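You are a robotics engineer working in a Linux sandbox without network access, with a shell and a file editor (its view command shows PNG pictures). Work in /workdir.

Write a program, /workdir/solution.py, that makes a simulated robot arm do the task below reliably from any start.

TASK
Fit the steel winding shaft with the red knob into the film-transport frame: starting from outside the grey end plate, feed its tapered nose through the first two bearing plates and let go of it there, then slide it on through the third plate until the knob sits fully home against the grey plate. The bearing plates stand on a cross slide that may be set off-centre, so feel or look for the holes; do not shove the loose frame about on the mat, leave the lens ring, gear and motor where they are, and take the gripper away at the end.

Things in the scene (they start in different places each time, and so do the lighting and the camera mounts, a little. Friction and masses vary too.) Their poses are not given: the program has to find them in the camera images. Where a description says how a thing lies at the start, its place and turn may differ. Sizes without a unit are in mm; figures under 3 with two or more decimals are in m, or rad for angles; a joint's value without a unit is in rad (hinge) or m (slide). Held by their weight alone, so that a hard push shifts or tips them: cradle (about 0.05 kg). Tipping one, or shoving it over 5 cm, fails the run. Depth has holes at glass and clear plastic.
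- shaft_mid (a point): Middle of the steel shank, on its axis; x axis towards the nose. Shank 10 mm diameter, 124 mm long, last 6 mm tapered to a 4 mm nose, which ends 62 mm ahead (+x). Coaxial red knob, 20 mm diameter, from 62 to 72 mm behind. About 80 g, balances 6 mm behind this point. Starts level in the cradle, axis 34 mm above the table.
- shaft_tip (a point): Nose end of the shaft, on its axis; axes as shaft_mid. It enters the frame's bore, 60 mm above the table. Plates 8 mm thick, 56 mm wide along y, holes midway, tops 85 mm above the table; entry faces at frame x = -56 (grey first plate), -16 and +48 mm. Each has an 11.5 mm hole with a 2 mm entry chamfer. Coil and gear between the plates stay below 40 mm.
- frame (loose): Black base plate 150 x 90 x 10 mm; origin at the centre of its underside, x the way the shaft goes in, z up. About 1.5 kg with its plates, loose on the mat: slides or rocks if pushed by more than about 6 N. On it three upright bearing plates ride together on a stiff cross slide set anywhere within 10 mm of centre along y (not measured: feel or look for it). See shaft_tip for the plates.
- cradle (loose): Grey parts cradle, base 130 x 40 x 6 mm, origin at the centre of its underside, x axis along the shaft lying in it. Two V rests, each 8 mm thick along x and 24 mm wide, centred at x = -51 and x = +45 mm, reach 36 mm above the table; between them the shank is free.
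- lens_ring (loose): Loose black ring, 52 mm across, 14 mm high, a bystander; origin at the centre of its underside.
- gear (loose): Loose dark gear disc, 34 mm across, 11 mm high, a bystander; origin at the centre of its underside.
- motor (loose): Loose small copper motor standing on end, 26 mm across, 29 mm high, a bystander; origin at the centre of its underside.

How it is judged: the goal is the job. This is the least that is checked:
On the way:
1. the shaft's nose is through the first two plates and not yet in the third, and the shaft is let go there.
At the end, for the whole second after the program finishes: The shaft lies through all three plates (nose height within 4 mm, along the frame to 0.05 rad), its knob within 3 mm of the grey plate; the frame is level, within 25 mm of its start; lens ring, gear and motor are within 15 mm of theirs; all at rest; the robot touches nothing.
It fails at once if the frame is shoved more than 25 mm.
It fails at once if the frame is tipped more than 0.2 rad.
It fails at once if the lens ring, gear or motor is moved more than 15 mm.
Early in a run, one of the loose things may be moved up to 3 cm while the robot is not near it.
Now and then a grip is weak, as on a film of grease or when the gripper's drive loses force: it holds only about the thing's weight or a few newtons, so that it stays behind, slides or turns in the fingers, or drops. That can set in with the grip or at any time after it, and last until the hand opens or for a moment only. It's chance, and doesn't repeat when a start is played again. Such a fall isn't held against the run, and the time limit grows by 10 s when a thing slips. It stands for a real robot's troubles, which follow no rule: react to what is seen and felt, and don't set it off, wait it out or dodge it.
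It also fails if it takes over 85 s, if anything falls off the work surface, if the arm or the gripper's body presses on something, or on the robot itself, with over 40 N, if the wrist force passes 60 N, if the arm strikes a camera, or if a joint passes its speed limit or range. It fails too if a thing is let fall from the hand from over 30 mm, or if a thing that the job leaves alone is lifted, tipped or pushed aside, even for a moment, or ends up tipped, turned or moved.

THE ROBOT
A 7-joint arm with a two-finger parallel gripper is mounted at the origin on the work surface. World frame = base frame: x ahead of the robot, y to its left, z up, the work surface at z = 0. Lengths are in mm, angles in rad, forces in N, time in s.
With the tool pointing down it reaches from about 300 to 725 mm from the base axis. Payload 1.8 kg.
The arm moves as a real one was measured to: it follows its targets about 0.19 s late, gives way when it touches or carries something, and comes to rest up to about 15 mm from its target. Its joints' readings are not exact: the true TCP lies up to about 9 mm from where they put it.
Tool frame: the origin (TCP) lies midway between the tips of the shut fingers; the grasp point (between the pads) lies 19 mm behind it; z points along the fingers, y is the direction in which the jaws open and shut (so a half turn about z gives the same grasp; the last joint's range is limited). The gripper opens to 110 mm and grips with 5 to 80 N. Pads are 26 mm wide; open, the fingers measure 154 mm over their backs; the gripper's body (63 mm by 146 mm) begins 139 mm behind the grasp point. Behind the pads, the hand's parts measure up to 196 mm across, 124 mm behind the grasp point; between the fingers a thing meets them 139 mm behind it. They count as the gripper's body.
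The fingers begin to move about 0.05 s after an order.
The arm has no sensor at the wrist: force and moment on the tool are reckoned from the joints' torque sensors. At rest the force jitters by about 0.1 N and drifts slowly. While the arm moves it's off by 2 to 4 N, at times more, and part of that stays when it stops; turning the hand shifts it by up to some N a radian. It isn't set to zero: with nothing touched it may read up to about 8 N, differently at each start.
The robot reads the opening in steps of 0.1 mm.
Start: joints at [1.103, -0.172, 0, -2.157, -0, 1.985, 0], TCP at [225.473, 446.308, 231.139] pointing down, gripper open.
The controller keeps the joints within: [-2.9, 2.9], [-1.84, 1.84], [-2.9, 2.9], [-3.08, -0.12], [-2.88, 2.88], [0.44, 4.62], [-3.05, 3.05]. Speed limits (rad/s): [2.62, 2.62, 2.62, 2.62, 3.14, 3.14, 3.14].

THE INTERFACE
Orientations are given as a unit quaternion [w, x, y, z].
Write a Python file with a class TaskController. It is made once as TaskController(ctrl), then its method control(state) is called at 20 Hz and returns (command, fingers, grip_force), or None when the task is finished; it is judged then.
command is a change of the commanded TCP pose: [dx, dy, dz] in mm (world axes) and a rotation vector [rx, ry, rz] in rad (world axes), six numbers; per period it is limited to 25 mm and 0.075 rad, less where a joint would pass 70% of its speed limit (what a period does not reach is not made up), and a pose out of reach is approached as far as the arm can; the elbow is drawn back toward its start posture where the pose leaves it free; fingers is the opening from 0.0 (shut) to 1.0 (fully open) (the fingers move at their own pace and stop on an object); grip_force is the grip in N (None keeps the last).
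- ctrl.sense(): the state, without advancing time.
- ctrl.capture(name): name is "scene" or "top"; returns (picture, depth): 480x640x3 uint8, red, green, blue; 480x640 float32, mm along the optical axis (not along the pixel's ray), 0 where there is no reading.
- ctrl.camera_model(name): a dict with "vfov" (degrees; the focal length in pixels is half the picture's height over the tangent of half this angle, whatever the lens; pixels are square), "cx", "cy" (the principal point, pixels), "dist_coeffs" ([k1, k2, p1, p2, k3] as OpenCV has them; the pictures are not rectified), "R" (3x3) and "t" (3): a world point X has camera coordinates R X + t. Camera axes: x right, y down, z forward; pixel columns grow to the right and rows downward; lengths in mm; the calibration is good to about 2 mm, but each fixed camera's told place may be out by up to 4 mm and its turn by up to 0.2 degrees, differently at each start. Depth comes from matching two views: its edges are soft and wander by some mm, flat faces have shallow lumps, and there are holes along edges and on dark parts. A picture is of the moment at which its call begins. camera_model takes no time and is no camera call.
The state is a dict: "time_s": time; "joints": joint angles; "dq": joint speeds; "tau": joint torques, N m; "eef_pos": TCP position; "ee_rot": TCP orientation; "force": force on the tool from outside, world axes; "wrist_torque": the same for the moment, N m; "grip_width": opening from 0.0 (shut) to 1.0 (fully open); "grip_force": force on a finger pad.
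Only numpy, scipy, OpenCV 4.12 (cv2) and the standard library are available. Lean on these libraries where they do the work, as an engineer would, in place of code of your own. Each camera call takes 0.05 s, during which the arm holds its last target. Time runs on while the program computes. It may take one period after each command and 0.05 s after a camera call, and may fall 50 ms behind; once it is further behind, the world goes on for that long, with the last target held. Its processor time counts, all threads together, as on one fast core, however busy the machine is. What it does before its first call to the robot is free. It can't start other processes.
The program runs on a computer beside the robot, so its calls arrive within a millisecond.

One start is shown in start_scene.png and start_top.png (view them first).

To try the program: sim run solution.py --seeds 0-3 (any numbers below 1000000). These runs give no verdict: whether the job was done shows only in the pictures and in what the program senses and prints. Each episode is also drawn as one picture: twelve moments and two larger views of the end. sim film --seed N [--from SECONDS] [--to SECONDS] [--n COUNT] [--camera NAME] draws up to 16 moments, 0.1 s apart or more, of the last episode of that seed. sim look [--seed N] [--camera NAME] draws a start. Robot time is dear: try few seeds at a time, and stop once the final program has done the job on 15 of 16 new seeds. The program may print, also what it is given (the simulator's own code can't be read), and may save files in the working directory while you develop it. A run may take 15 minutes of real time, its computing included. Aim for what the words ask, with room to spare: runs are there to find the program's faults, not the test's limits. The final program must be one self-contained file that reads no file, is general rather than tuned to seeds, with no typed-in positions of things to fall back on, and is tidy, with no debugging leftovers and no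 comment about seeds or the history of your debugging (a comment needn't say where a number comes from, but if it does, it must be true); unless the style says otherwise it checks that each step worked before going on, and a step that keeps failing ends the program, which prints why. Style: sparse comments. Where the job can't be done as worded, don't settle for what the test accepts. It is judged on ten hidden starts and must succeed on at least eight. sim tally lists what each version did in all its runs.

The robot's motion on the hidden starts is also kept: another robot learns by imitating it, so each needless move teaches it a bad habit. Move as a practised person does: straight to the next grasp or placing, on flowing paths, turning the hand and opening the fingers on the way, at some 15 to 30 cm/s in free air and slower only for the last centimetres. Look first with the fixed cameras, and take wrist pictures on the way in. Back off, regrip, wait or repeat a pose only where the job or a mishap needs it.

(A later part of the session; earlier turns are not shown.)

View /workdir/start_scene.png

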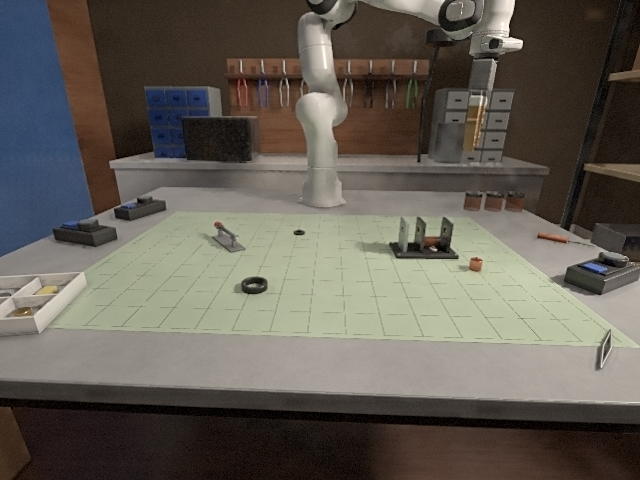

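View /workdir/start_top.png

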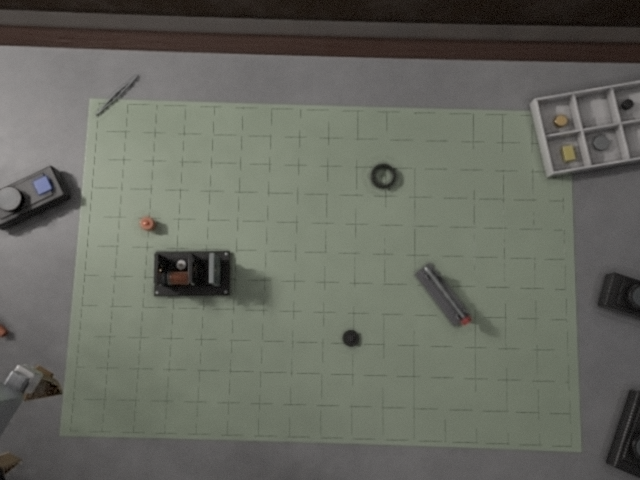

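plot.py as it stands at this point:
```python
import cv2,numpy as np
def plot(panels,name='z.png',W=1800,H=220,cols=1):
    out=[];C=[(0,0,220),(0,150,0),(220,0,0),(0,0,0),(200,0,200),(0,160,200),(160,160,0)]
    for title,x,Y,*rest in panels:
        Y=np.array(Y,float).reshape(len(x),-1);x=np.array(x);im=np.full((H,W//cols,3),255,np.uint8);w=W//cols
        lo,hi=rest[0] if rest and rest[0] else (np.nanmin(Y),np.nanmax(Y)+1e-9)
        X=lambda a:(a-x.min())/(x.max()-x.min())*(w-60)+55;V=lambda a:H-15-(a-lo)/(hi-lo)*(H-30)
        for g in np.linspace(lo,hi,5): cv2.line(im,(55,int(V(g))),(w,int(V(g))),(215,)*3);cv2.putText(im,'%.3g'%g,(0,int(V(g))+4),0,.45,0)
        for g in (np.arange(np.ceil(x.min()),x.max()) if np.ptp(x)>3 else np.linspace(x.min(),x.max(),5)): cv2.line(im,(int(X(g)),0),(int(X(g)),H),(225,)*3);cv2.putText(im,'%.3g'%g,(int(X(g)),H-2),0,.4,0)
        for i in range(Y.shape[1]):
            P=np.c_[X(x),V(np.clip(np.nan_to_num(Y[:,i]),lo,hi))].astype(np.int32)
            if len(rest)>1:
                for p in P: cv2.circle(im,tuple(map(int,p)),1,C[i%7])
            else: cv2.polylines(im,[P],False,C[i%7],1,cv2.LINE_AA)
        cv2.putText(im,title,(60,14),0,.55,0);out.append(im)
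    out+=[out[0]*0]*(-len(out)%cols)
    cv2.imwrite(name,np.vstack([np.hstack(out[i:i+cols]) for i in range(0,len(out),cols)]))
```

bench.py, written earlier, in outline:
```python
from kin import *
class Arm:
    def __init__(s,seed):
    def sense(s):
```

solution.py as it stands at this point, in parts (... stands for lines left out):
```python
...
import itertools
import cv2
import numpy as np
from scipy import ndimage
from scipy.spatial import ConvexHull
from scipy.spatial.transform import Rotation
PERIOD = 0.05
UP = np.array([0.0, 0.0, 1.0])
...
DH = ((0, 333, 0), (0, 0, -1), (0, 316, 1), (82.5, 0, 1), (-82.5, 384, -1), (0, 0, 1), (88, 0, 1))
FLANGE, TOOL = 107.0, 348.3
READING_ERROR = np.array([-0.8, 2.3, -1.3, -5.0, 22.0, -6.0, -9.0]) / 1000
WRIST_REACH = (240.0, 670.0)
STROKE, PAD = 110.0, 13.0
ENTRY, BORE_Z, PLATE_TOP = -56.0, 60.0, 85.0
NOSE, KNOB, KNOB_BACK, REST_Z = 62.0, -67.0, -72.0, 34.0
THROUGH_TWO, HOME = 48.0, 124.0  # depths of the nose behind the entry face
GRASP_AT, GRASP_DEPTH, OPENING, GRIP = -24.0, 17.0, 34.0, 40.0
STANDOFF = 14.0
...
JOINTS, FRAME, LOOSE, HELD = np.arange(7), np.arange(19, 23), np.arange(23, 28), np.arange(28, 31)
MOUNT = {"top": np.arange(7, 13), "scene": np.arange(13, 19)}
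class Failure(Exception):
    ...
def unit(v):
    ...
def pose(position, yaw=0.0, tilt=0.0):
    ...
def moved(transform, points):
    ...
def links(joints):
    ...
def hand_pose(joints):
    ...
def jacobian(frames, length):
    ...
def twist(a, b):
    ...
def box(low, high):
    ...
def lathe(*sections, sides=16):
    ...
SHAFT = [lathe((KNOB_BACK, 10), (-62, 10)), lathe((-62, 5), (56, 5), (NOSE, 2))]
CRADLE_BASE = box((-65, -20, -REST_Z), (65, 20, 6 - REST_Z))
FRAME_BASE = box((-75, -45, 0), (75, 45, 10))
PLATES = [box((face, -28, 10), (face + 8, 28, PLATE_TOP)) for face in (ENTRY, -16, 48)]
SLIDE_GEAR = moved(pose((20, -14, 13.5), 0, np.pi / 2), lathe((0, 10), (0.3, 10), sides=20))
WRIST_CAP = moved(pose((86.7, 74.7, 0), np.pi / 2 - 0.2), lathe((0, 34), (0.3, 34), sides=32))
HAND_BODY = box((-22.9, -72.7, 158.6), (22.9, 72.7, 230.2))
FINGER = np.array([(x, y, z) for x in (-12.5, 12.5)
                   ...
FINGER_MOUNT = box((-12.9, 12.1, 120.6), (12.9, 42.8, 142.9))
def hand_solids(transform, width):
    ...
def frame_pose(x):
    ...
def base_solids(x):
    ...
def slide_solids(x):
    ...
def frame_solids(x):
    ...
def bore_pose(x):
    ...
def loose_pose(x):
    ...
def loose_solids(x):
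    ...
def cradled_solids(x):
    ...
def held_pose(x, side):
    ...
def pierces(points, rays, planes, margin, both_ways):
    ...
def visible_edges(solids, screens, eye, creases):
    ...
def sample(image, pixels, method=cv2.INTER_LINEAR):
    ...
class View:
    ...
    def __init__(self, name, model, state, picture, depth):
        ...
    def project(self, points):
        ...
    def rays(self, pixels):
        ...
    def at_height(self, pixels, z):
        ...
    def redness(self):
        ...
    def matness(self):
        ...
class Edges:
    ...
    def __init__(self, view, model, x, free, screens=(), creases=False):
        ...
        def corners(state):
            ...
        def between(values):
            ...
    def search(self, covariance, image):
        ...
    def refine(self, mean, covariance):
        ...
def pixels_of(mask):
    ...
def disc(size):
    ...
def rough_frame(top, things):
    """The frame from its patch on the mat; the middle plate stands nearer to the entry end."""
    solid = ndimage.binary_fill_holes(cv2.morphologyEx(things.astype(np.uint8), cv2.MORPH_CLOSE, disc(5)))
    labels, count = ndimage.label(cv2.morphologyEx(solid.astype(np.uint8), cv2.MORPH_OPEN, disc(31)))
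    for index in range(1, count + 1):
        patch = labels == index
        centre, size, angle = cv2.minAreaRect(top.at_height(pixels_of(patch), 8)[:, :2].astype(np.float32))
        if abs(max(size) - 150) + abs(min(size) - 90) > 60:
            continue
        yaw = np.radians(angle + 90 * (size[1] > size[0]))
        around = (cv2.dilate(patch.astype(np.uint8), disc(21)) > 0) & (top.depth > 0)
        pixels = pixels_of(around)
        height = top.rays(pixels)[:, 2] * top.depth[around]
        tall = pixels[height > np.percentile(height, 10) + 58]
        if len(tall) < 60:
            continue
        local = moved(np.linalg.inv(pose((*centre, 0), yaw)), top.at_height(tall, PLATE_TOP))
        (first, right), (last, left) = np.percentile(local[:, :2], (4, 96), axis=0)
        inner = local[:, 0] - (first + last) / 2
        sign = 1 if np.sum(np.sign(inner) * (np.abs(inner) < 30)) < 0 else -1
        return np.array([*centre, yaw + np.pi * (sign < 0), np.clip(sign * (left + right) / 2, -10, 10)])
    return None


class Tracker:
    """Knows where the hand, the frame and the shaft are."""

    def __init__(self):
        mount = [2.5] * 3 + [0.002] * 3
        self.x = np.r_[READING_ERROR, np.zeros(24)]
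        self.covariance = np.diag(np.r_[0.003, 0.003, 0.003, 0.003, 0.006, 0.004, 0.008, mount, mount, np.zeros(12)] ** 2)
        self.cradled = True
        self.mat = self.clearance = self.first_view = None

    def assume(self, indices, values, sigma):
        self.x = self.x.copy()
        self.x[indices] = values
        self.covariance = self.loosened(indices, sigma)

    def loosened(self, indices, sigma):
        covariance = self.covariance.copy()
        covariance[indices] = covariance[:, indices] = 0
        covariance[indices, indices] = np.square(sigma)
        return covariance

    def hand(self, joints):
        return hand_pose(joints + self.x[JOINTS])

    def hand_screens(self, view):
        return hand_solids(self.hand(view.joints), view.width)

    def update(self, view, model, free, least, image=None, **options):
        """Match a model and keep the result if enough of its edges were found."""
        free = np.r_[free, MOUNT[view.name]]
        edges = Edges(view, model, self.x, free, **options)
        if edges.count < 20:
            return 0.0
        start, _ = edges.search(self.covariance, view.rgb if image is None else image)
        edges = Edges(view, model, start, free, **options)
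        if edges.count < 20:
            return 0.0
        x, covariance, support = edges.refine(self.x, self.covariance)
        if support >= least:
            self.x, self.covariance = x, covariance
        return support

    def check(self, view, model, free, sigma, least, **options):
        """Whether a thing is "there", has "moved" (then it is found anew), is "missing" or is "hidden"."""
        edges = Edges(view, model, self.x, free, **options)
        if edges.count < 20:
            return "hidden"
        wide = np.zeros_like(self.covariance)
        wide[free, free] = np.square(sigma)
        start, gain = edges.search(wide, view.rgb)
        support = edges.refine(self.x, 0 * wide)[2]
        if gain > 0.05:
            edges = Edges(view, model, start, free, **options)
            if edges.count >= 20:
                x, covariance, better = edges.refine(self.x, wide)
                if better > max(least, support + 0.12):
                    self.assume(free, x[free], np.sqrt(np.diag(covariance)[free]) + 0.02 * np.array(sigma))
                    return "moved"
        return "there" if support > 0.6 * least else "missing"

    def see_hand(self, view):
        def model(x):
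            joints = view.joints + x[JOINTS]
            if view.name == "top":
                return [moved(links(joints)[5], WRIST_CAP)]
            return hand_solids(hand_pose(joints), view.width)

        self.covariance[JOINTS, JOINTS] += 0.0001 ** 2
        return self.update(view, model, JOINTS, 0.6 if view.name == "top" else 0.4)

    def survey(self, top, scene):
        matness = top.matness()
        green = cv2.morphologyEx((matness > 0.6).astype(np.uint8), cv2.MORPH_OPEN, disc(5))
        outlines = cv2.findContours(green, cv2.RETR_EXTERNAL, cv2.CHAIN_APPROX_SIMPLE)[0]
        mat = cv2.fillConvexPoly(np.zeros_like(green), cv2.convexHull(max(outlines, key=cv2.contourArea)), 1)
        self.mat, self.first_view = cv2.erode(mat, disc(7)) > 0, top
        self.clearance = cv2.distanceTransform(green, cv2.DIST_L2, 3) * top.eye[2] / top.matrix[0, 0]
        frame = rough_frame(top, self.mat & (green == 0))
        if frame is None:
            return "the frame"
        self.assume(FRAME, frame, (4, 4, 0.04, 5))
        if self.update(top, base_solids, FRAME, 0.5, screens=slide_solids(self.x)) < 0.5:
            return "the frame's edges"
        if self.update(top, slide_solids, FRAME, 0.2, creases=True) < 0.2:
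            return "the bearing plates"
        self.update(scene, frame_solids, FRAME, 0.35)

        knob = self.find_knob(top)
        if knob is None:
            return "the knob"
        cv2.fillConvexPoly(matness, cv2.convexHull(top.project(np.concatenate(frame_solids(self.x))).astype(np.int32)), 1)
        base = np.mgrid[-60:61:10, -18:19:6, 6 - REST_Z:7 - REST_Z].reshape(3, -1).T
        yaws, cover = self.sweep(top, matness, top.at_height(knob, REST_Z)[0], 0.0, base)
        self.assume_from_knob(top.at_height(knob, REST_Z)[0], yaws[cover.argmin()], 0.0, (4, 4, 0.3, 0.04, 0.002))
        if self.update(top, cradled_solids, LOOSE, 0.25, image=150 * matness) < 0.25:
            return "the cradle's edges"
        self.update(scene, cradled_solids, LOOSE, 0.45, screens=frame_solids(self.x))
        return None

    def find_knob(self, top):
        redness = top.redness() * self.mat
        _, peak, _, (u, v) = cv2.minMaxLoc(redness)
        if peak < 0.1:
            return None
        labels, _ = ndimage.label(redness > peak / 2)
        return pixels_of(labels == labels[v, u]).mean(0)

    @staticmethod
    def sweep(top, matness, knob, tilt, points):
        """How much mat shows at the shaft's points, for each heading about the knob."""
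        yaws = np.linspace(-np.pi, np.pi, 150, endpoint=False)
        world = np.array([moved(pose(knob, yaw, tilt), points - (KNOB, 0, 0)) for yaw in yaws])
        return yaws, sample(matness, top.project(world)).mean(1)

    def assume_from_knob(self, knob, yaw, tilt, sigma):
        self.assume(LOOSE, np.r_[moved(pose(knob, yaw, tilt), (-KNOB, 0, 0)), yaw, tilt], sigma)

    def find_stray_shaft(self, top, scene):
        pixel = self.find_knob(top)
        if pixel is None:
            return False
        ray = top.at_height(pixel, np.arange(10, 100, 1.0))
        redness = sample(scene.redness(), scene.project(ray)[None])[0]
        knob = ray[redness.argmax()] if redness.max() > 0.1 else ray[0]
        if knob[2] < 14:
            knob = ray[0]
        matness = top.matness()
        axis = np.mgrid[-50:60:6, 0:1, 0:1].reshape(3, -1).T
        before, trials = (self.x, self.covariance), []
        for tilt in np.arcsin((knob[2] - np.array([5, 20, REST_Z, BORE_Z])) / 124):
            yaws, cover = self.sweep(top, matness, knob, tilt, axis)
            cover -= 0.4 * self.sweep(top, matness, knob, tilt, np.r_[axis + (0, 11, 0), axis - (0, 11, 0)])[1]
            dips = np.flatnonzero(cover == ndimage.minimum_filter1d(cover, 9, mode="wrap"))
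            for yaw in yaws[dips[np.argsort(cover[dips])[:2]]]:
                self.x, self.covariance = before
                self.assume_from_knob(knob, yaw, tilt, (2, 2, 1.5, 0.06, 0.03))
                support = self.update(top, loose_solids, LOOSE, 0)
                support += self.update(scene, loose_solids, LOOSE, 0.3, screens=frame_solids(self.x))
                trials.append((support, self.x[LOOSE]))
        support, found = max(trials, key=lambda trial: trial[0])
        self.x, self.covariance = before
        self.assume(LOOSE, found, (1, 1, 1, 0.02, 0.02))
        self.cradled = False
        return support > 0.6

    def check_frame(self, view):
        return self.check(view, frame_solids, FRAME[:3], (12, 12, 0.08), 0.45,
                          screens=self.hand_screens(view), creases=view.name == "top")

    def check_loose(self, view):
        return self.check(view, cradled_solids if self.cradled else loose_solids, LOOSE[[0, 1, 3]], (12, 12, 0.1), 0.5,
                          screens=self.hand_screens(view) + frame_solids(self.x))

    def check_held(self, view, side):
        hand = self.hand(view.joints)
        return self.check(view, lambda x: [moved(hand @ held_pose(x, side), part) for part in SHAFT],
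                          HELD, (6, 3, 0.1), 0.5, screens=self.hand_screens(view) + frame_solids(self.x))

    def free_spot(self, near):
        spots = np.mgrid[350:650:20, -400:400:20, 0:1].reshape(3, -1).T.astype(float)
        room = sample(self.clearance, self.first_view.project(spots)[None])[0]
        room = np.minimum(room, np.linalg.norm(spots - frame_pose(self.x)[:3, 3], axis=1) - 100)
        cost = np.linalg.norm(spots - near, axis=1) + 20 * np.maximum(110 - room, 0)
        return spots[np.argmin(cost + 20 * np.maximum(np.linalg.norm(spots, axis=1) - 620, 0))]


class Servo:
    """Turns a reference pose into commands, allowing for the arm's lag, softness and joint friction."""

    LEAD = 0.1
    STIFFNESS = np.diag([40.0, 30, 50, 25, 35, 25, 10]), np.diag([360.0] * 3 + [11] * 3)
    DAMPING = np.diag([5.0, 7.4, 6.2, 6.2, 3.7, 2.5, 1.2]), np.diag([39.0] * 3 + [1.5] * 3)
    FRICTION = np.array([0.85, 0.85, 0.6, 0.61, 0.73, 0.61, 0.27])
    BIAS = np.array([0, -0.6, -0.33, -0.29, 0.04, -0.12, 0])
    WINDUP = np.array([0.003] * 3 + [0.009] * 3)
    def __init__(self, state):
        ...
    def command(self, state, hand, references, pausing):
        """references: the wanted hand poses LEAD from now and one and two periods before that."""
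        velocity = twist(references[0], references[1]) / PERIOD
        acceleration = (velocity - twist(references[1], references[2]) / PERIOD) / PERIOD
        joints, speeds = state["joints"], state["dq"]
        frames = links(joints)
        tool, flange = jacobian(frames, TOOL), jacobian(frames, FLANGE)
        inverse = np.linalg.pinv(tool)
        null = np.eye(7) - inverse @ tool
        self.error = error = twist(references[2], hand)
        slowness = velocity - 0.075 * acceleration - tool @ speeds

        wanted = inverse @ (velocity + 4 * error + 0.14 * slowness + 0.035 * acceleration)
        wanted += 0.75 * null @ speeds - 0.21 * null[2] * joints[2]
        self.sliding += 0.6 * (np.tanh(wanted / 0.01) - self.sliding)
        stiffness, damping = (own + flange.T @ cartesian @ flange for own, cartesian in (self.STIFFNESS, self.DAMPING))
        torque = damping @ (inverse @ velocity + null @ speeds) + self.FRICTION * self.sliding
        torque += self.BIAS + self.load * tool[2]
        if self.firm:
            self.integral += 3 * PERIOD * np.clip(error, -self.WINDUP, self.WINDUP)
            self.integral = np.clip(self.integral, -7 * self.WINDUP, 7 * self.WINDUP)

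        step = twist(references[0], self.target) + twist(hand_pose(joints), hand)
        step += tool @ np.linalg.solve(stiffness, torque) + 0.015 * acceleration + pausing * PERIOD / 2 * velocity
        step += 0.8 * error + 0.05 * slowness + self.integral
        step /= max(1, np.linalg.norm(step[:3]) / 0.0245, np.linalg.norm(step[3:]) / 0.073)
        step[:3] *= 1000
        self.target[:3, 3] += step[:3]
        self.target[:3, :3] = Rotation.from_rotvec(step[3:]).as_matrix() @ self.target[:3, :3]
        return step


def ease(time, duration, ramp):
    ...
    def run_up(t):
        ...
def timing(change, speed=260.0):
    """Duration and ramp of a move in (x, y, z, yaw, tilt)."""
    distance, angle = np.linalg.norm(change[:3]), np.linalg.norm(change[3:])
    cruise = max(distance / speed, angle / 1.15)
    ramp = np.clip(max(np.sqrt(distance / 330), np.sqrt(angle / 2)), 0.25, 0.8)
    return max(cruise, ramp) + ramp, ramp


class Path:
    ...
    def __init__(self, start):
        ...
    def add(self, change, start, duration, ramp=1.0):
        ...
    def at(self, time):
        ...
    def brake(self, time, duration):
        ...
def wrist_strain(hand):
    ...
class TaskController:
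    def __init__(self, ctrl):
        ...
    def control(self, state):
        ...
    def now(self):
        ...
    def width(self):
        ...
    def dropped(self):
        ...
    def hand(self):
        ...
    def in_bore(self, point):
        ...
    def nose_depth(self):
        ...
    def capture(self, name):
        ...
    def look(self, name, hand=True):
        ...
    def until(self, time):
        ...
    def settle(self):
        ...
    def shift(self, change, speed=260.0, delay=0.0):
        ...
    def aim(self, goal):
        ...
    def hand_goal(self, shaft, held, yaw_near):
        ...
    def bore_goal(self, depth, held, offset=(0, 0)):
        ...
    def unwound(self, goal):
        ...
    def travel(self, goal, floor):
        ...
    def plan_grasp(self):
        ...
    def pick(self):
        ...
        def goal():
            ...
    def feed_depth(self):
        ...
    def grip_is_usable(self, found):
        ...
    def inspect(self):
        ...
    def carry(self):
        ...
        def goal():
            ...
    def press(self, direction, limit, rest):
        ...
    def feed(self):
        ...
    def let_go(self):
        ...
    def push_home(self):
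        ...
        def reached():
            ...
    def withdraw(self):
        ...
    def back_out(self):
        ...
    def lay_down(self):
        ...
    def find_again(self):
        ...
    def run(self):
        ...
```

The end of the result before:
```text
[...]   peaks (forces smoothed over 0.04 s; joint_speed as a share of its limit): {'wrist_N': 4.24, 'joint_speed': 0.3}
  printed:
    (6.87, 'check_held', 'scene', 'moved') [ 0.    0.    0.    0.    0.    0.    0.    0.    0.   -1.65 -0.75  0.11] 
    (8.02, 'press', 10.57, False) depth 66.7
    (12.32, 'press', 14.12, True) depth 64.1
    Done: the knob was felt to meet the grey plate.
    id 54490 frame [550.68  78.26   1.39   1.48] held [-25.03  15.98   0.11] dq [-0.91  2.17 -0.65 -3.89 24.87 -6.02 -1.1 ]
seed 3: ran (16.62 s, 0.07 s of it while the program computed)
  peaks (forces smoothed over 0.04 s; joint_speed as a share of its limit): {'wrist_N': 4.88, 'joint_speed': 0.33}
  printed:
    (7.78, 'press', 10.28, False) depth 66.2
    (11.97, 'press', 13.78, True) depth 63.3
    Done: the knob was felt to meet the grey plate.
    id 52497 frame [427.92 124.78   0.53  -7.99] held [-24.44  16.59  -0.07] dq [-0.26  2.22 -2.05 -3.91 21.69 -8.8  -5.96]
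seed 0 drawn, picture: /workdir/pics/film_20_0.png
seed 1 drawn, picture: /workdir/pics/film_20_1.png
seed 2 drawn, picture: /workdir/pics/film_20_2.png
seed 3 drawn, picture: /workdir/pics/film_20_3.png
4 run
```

```bash
cd /workdir; cat > an.py <<'E'
import pickle,sys
from solution import *
from plot import plot
def views(i):
    d=pickle.load(open(f'data/r{i}.pkl','rb'))
    return d,[(t,View(n,d['m'][n],st,cv2.imdecode(im,1),de.astype(np.float32)),x,side,h) for t,n,st,im,de,x,side,h in pickle.load(open(f'data/p{i}.pkl','rb'))]
def zoom(v,c,S=5,W=400,H=300):
    u,w=v.project(np.array([c]))[0]
    return cv2.warpAffine(np.clip(v.rgb[...,::-1]*1.35,0,255).astype(np.uint8),np.array([[S,0,W/2-u*S],[0,S,H/2-w*S]]),(W,H),flags=cv2.INTER_CUBIC)
if __name__=='__main__':
  pan=[];rows=[]
  for i in sys.argv[1:]:
    d,V=views(i);L=d['L'];t=np.array([l['st']['time_s'] for l in L]);B=L[-1]['bore'];E=np.array([l['err'] for l in L])*1000
    F=np.array([l['st']['force'] for l in L]);F=(F-F[[l['ph'] for l in L].index('feed')] if any(l['ph']=='feed' for l in L) else F)@B[:3,:3]
    P=np.array([l['hand'][:3,3] for l in L]);sp=np.linalg.norm(np.gradient(P,t,axis=0),axis=1)
    pan+=[(i+' err',t,E[:,:3]@B[:3,:3],(-5,5)),('F',t,F,(-8,8)),('speed z w',t,np.c_[sp,P[:,2],[l['st']['grip_width']*110 for l in L]],(0,320))]
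    sc=[v for v in V if v[1].name=='scene'][-5:];row=[]
    for tt,v,x,side,h in sc:
        c=moved(bore_pose(x),(-20 if tt<t[-1]-.5 else 40,0,0)) if tt>sc[0][0] else hand_pose(v.joints)[:3,3]
        im=zoom(v,c,3.6);cv2.putText(im,'%s %.1f'%(i,tt),(3,15),0,.5,(255,0,0),2);row.append(im)
    rows.append(np.hstack(row))
  plot(pan,H=160);cv2.imwrite('z1.png',np.vstack(rows))
E
python3 an.py 54271 54080 54490 52497
```

View /workdir/z.png

View /workdir/z1.png

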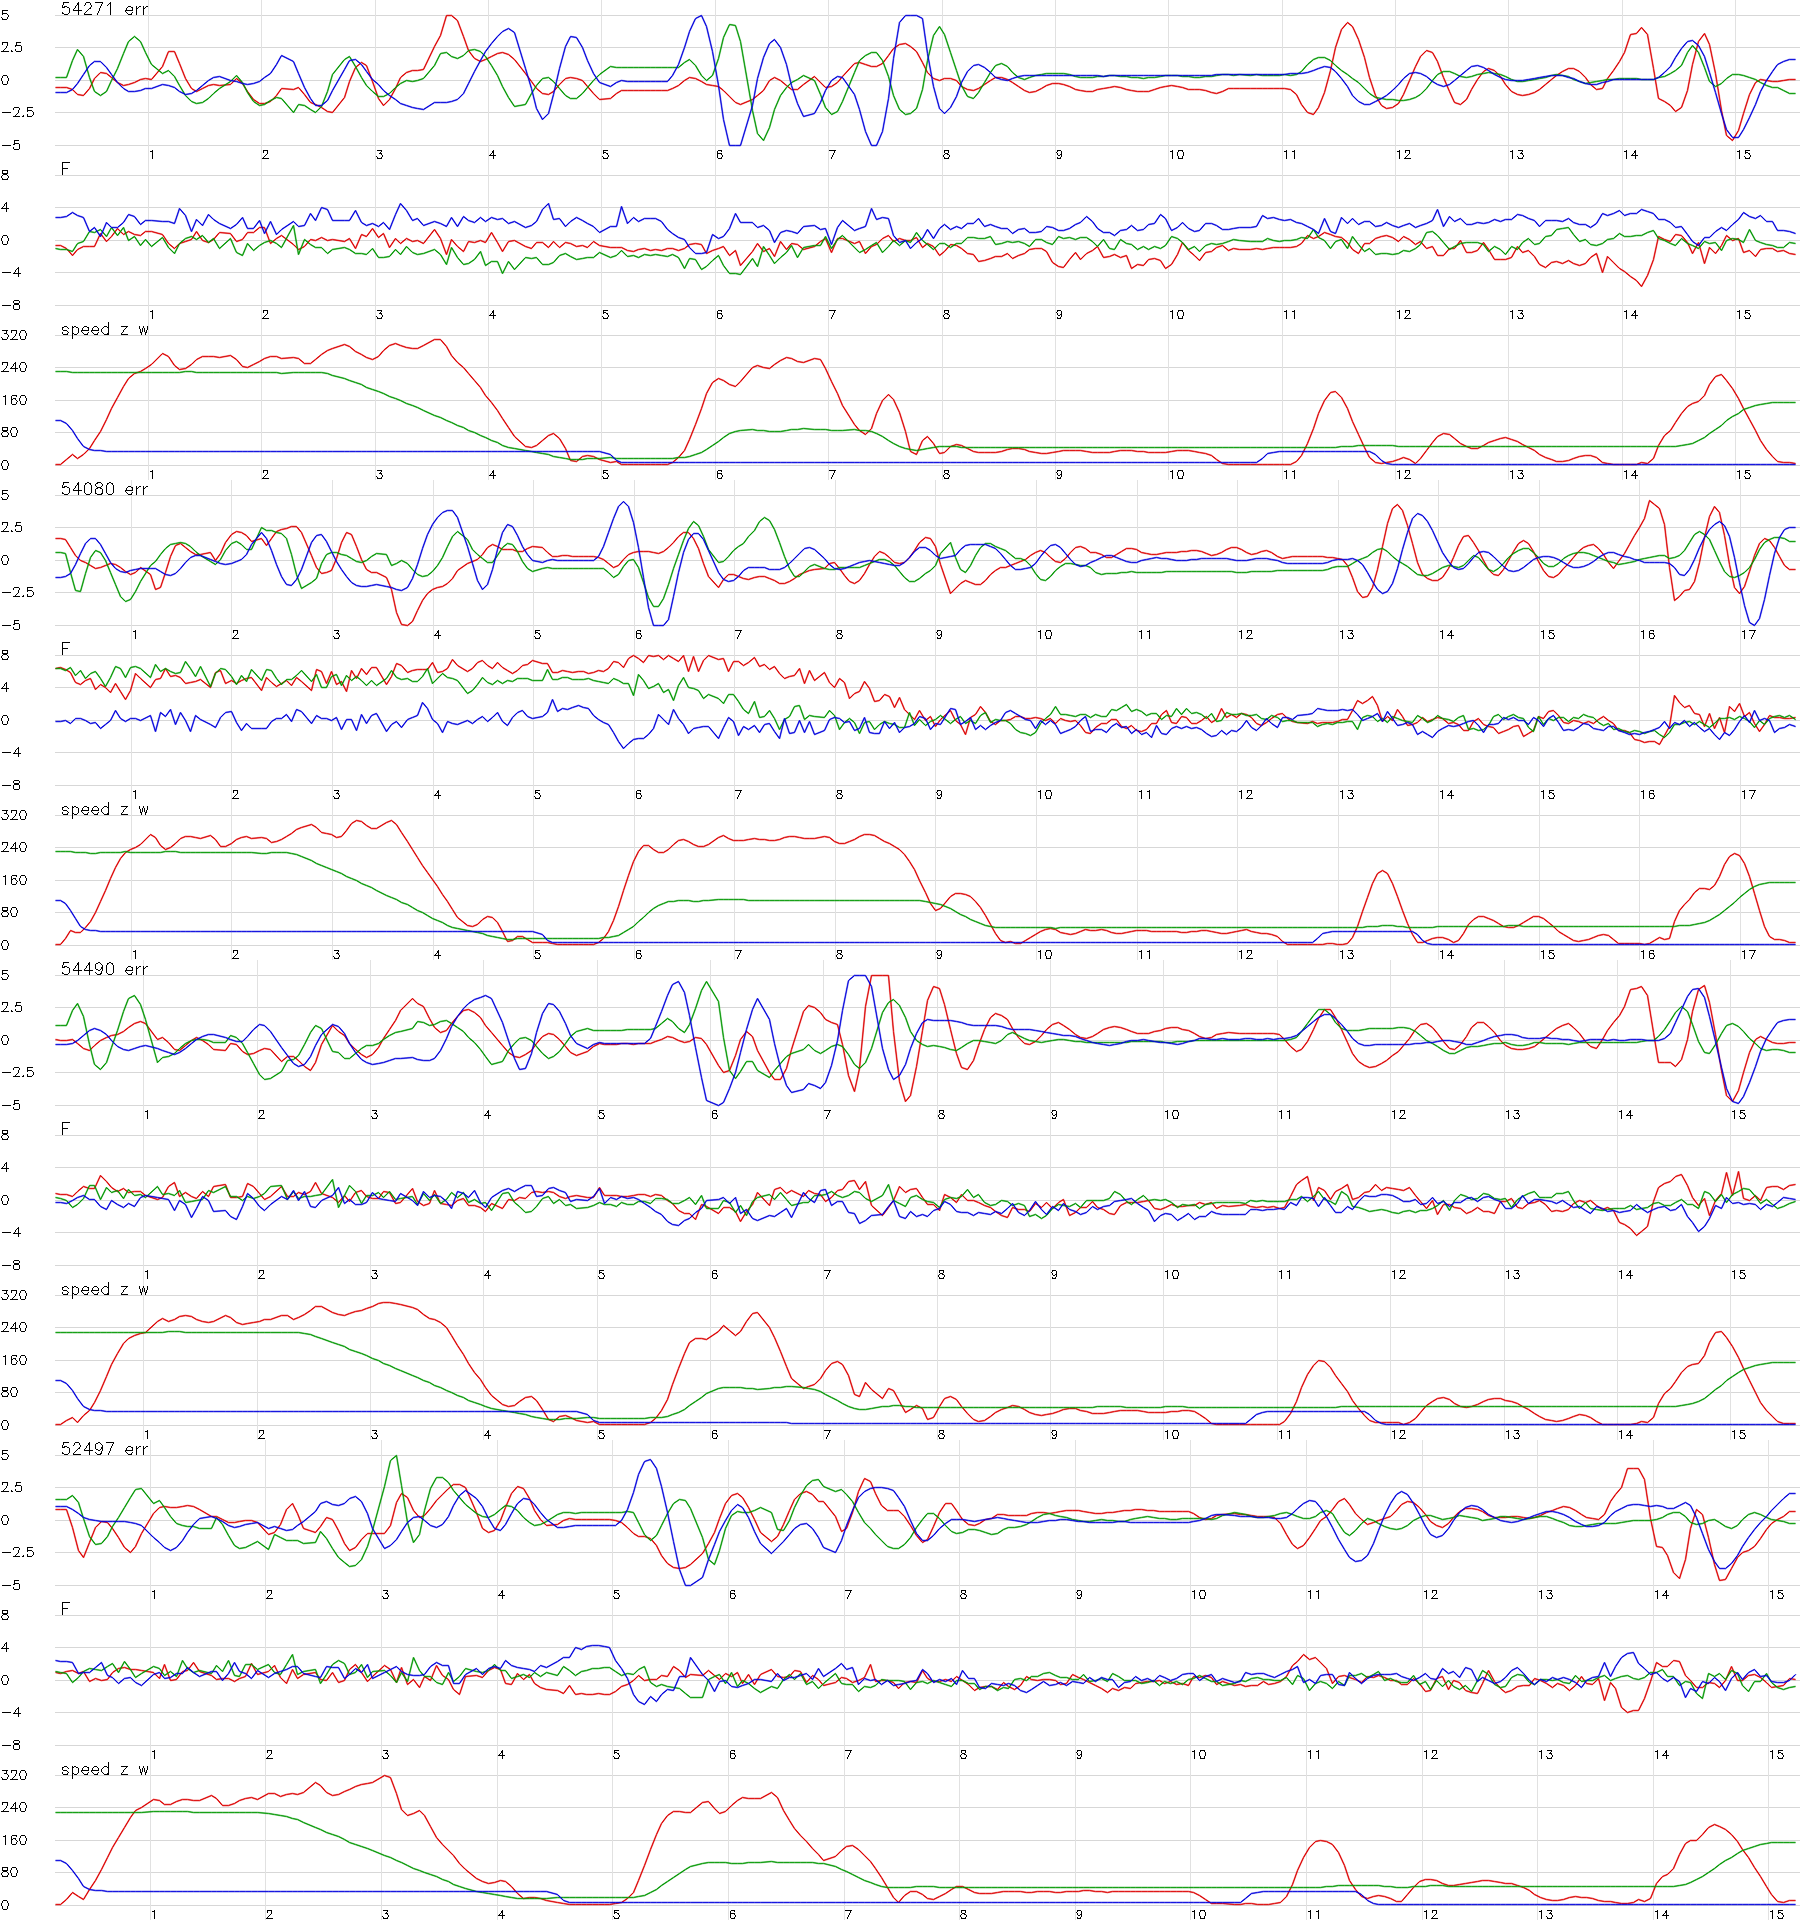

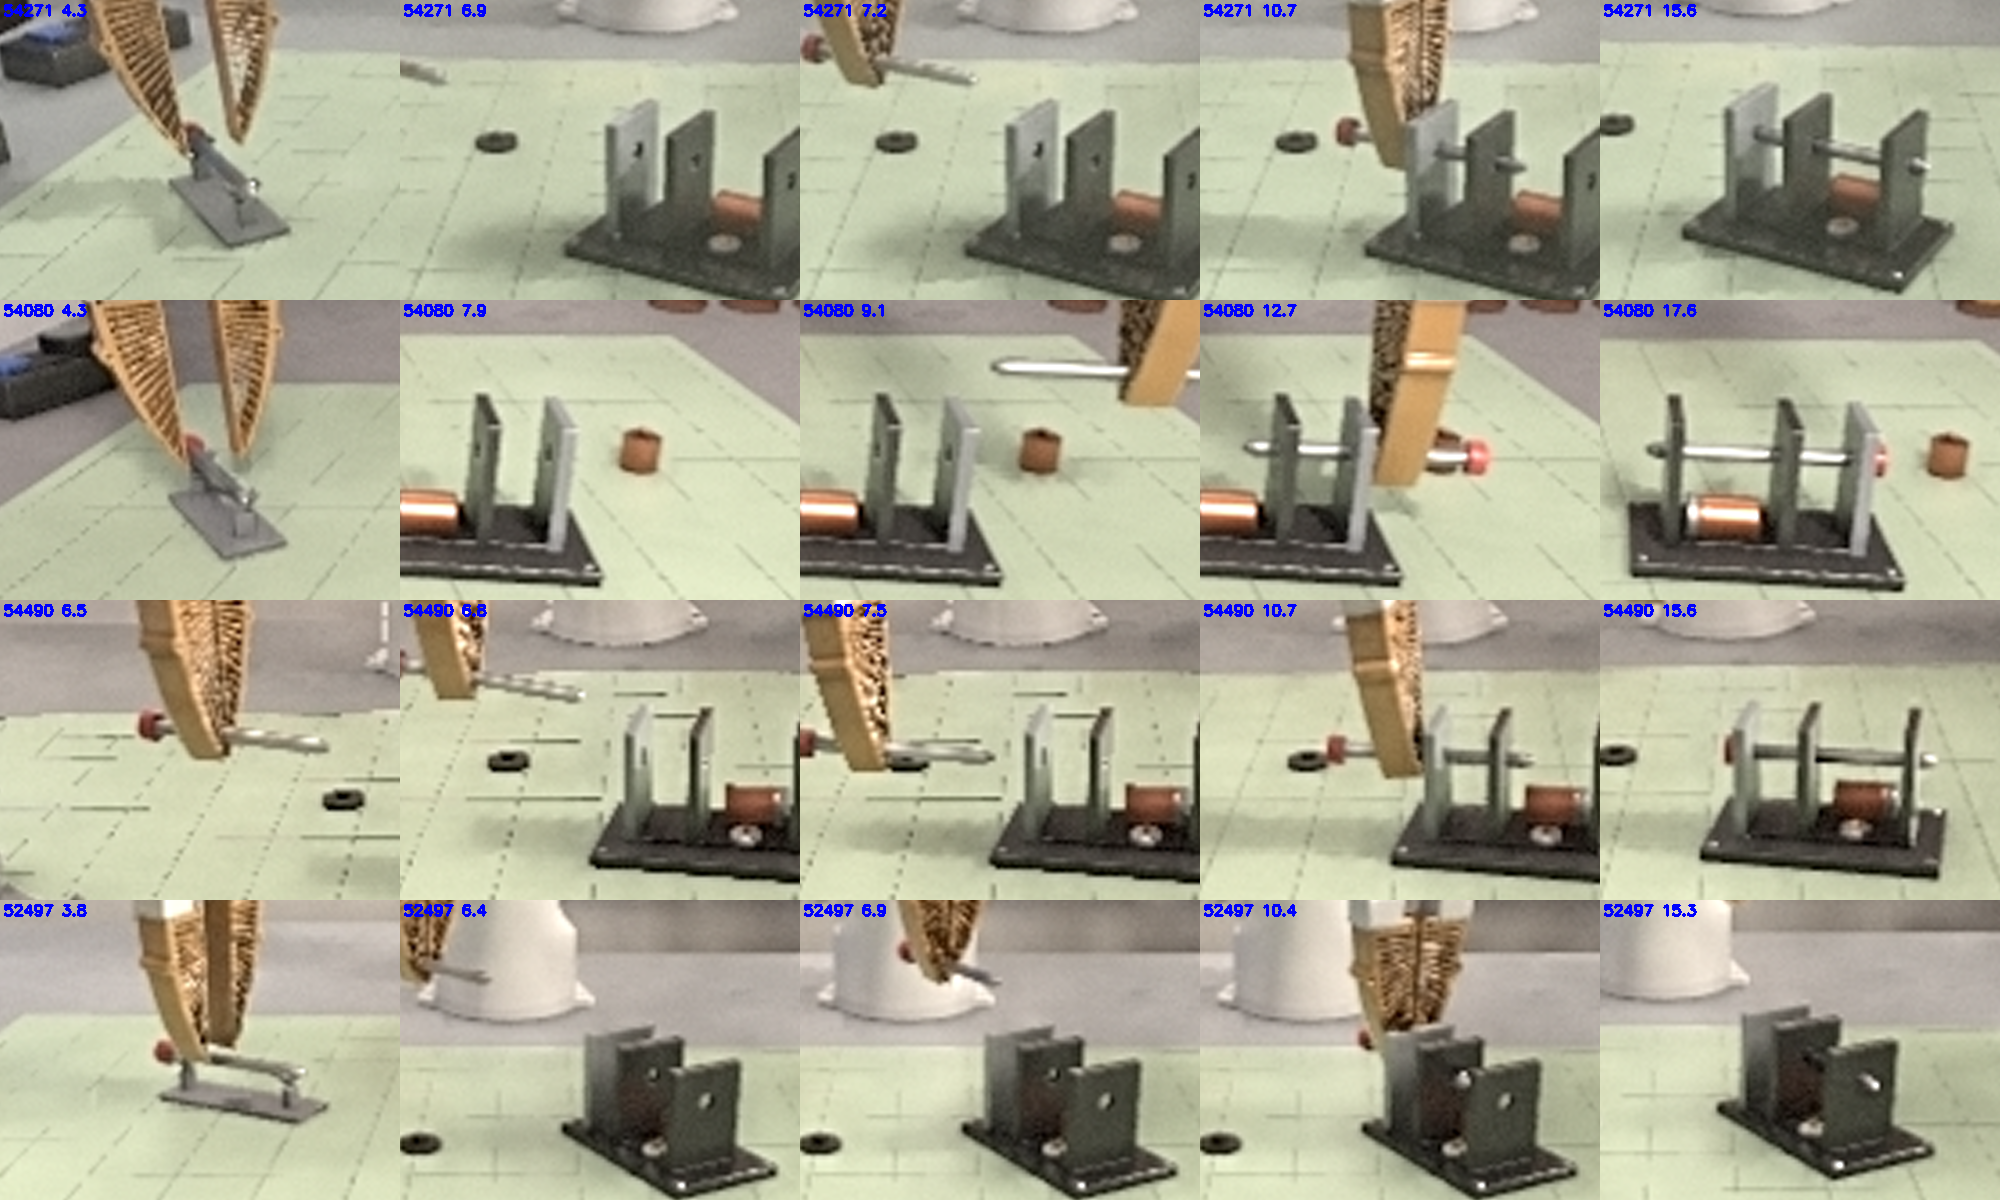

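```bash
cd /workdir; cat > t12.py <<'E'
from an import *
np.set_printoptions(precision=2,suppress=True,linewidth=220)
for i in ('54490','54271'):
    d,V=views(i)
    print([(round(l['st']['time_s'],2),round(l['st']['grip_width']*110,1),round(l['st']['grip_force'],1)) for l in d['L'] if 4.8<l['st']['time_s']<8.2][::2]);print(d['ev'])
for i in '54271 54080 54490 52497'.split():
    d,V=views(i);L=d['L'];k=max(j for j,l in enumerate(L) if l['ph']=='press');l=L[k];lean=max(0,np.arcsin(l['held'][2,0]))
    print(i,moved(np.linalg.inv(l['bore']),moved(l['hand'],14*UP))[0]+13/np.cos(lean)+10*np.tan(lean)+134)
E
python3 t12.py
cat > t13.py <<'E'
import re,sys,numpy as np
from bench import Arm
from plot import plot
from multiprocessing import Pool
src=open('solution.py').read()
def build(P):
    s=src.replace('0.015 * acceleration',"%f * acceleration"%P['m']).replace('0.8 * error + 0.05 * slowness','%f * error + %f * slowness'%(P['kp'],P['kd'])).replace('3 * PERIOD * np.clip','%f * PERIOD * np.clip'%P['ki']).replace('velocity + 4 * error + 0.14 * slowness + 0.035 * acceleration','velocity + %f * error + %f * slowness + %f * acceleration'%(P['lam'],P['pd'],P['pa'])).replace('0.075 * acceleration','%f * acceleration'%P['sa']).replace('LEAD = 0.1','LEAD = 0.1').replace('error = twist(references[2], hand)','error = twist(references[2], hand) - %f * velocity'%(P['lag']-.1)).replace('distance / 330','distance / %f'%P['acc']).replace('0.25, 0.8)','%f, 0.9)'%P['rmin'])
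    g={};exec(s,g);return g
def trial(a):
    seed,P=a;g=build(P);arm=Arm(seed);r=np.random.default_rng(seed+100);sv=g['Servo'](arm.sense());p0=arm.sense()['eef_pos'];path=g['Path']([*p0,1.103,0])
    G=np.array([r.uniform(380,600),r.uniform(-350,-150),17]);ys=r.uniform(-.1,1.2);yf=r.uniform(-1.5,1.5)+ys;h=np.array([r.uniform(350,650),r.uniform(-100,300),43]);u=np.array([np.cos(yf),np.sin(yf),0])*r.choice([-1,1]);U=np.array([0,0,1.])
    def mv(d,sp,ov,y=0): c=np.r_[d,y,0];path.add(c,path.end-ov,*g['timing'](c,sp))
    mv(G+45*U-p0,260,-.2,ys-1.1);mv(-45*U,70,.6);t1=path.end;mv(80*U,200,-.5);mv((h-G)*(1,1,0),260,.7,yf-ys);mv(-54*U,120,.5);t2=path.end;path.add(np.r_[81*u,0,0],path.end-.1,2.8,.35);mv(-70*u,150,-.3);mv(60*u,55,0);path.add(np.r_[14*u,0,0],path.end-.35,1.3,.3)
    L=[];last=np.zeros(6)
    while arm.t<path.end:
        st=arm.sense();t=arm.t
        if t>t1+.6: arm.load=sv.load=.8
        R=[g['pose'](p[:3],*p[3:]) for p in (path.at(t+.1-k*.05) for k in range(3))]
        d=sv.command(st,g['hand_pose'](st['joints']),R,False);e=sv.error*1000
        L.append(np.r_[t,e,np.linalg.norm((d-last)[:3]),(abs(t-t1)<.4)|((t>t2-.3)&(t<t2+2.7))]);last=d;arm.step(d)
    return np.array(L)
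def score(P,pool,n=8,show=False):
    Ls=pool.map(trial,[(k,P) for k in range(n)]);L=np.vstack(Ls);m=L[:,8]>0;rms=lambda x:np.sqrt((x**2).sum(1).mean())
    if show: plot([('p',l[:,0],l[:,1:4],(-5,5)) for l in Ls[:6]])
    return np.array([rms(L[m,1:4]),rms(L[m,4:7]),rms(L[:,1:4]),rms(L[:,7:8]),len(L)/n/20])
if __name__=='__main__':
    np.set_printoptions(precision=2,suppress=True)
    P=dict(m=.015,kp=.8,kd=.05,ki=3,lam=4,pd=.14,pa=.035,sa=.075,lag=.1,acc=330,rmin=.25);W=np.array([1,.1,1,.25,0])
    with Pool(4) as pool:
        print(score(P,pool));P.update(acc=220,rmin=.4);best=score(P,pool);print(best)
        for rnd in range(3):
          for k in list(P)[:8]:
            for f in (1.35,1/1.35):
                Q={**P,k:P[k]*f};s=score(Q,pool)
                if s@W<best@W-.015: P,best=Q,s;print(k,round(P[k],4),s,flush=True);break
        print(P,score(P,pool,16,True))
E
OMP_NUM_THREADS=1 python3 t13.py
```

View /workdir/z.png

```text
[(4.82, 34.0, 0.0), (4.97, 10.0, 0.5), (5.07, 6.3, 39.8), (5.17, 6.3, 39.8), (5.27, 6.3, 39.8), (5.37, 6.3, 39.8), (5.47, 6.3, 39.8), (5.57, 6.3, 39.8), (5.67, 6.3, 39.8), (5.77, 6.3, 39.8), (5.87, 6.3, 39.8), (5.97, 6.3, 39.8), (6.12, 6.3, 39.8), (6.22, 6.3, 39.8), (6.32, 6.3, 39.8), (6.42, 6.3, 39.8), (6.57, 6.3, 39.8), (6.67, 7.4, 7.7), (6.82, 3.7, 40.0), (6.92, 3.7, 40.0), (7.02, 3.7, 40.0), (7.12, 3.7, 40.0), (7.22, 3.7, 40.0), (7.32, 3.7, 40.0), (7.42, 3.7, 40.0), (7.57, 3.7, 40.0), (7.67, 3.7, 40.0), (7.77, 3.7, 40.0), (7.87, 3.7, 40.0), (7.97, 3.7, 40.0), (8.07, 3.7, 40.0), (8.17, 3.7, 40.0)]
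[(0.1, 'see_hand', 'scene', np.float32(0.74269867)), (1.12, 'see_hand', 'scene', np.float32(0.8126533)), (1.72, 'see_hand', 'top', np.float32(0.78225976)), (1.77, 'check_loose', 'top', 'there'), (2.22, 'see_hand', 'scene', np.float32(0.8105608)), (2.67, 'see_hand', 'top', np.float32(0.82020354)), (2.72, 'check_loose', 'top', 'there'), (3.37, 'see_hand', 'scene', np.float32(0.7924173)), (3.42, 'check_loose', 'scene', 'there'), (4.17, 'see_hand', 'scene', np.float32(0.7866571)), (4.92, 'check_frame', 'top', 'there'), (0.22, 'pick', 5.27, True), (6.07, 'see_hand', 'top', np.float32(0.96875)), (6.12, 'check_frame', 'top', 'there'), (6.52, 'see_hand', 'scene', np.float32(0.6228976)), (6.57, 'check_held', 'scene', 'there'), (6.62, 'check_frame', 'scene', 'there'), (6.82, 'see_hand', 'scene', np.float32(0.6850605)), (6.87, 'check_held', 'scene', 'moved'), (6.92, 'check_frame', 'scene', 'there'), (7.52, 'see_hand', 'scene', np.float32(0.71664685)), (7.57, 'check_held', 'scene', 'there'), (7.62, 'check_frame', 'scene', 'there'), (5.27, 'carry', 7.62, True), (8.02, 'press', 10.57, False), (10.67, 'check_held', 'scene', 'there'), (7.62, 'feed', 10.67, True), (12.32, 'press', 14.12, True), (10.67, 'push_home', 14.12, None), (14.12, 'withdraw', 15.57, None)]
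[(4.83, 34.0, 0.0), (4.92, 34.0, 0.0), (5.08, 25.0, 0.0), (5.17, 6.3, 40.0), (5.28, 6.3, 40.0), (5.38, 6.3, 40.0), (5.47, 6.3, 40.0), (5.58, 6.3, 39.9), (5.67, 6.3, 39.9), (5.78, 6.3, 39.9), (5.88, 6.3, 39.9), (5.97, 6.3, 39.9), (6.08, 6.3, 39.9), (6.17, 6.3, 39.9), (6.33, 6.3, 39.9), (6.42, 6.3, 39.9), (6.53, 6.3, 39.9), (6.62, 6.3, 39.9), (6.72, 6.3, 39.9), (6.88, 6.3, 39.9), (6.97, 6.3, 39.9), (7.08, 6.3, 39.9), (7.22, 6.3, 39.9), (7.33, 6.3, 39.9), (7.42, 6.3, 39.9), (7.53, 6.3, 39.9), (7.62, 6.3, 39.9), (7.72, 6.3, 39.9), (7.83, 6.3, 39.9), (7.92, 6.3, 39.9), (8.03, 6.3, 39.9), (8.12, 6.3, 39.9)]
[(0.1, 'see_hand', 'scene', np.float32(0.7234753)), (1.12, 'see_hand', 'scene', np.float32(0.72365636)), (1.73, 'see_hand', 'top', np.float32(0.8289629)), (1.77, 'check_loose', 'top', 'there'), (2.27, 'see_hand', 'scene', np.float32(0.7410961)), (2.73, 'see_hand', 'top', np.float32(0.8460216)), (2.77, 'check_loose', 'top', 'there'), (3.52, 'see_hand', 'scene', np.float32(0.79426265)), (3.58, 'check_loose', 'scene', 'there'), (4.33, 'see_hand', 'scene', np.float32(0.803409)), (5.08, 'check_frame', 'top', 'there'), (0.17, 'pick', 5.42, True), (6.33, 'see_hand', 'top', np.float32(0.96875)), (6.38, 'check_frame', 'top', 'there'), (6.88, 'see_hand', 'scene', np.float32(0.68863)), (6.92, 'check_held', 'scene', 'there'), (6.97, 'check_frame', 'scene', 'there'), (7.22, 'see_hand', 'scene', np.float32(0.61966)), (7.28, 'check_held', 'scene', 'there'), (7.33, 'check_frame', 'scene', 'there'), (5.42, 'carry', 7.67, True), (8.07, 'press', 10.62, False), (10.72, 'check_held', 'scene', 'there'), (7.67, 'feed', 10.72, True), (12.38, 'press', 14.07, True), (10.72, 'push_home', 14.07, None), (14.07, 'withdraw', 15.53, None)]
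54271 124.55197128436825
54080 124.01774769235413
54490 124.52339854115569
52497 124.44566607555815
[ 1.01  2.84  1.53  1.39 14.22]
[ 0.8   2.61  1.3   1.16 15.02]
kp 1.08 [ 0.81  2.33  1.24  1.19 15.02]
kd 0.0675 [ 0.77  2.3   1.2   1.27 15.02]
kd 0.0911 [ 0.73  2.33  1.16  1.46 15.02]
lam 5.4 [ 0.72  2.27  1.15  1.48 15.02]
{'m': 0.015, 'kp': 1.08, 'kd': 0.09112500000000001, 'ki': 3, 'lam': 5.4, 'pd': 0.14, 'pa': 0.035, 'sa': 0.075, 'lag': 0.1, 'acc': 220, 'rmin': 0.4} [ 0.73  2.3   1.19  1.51 15.06]
```

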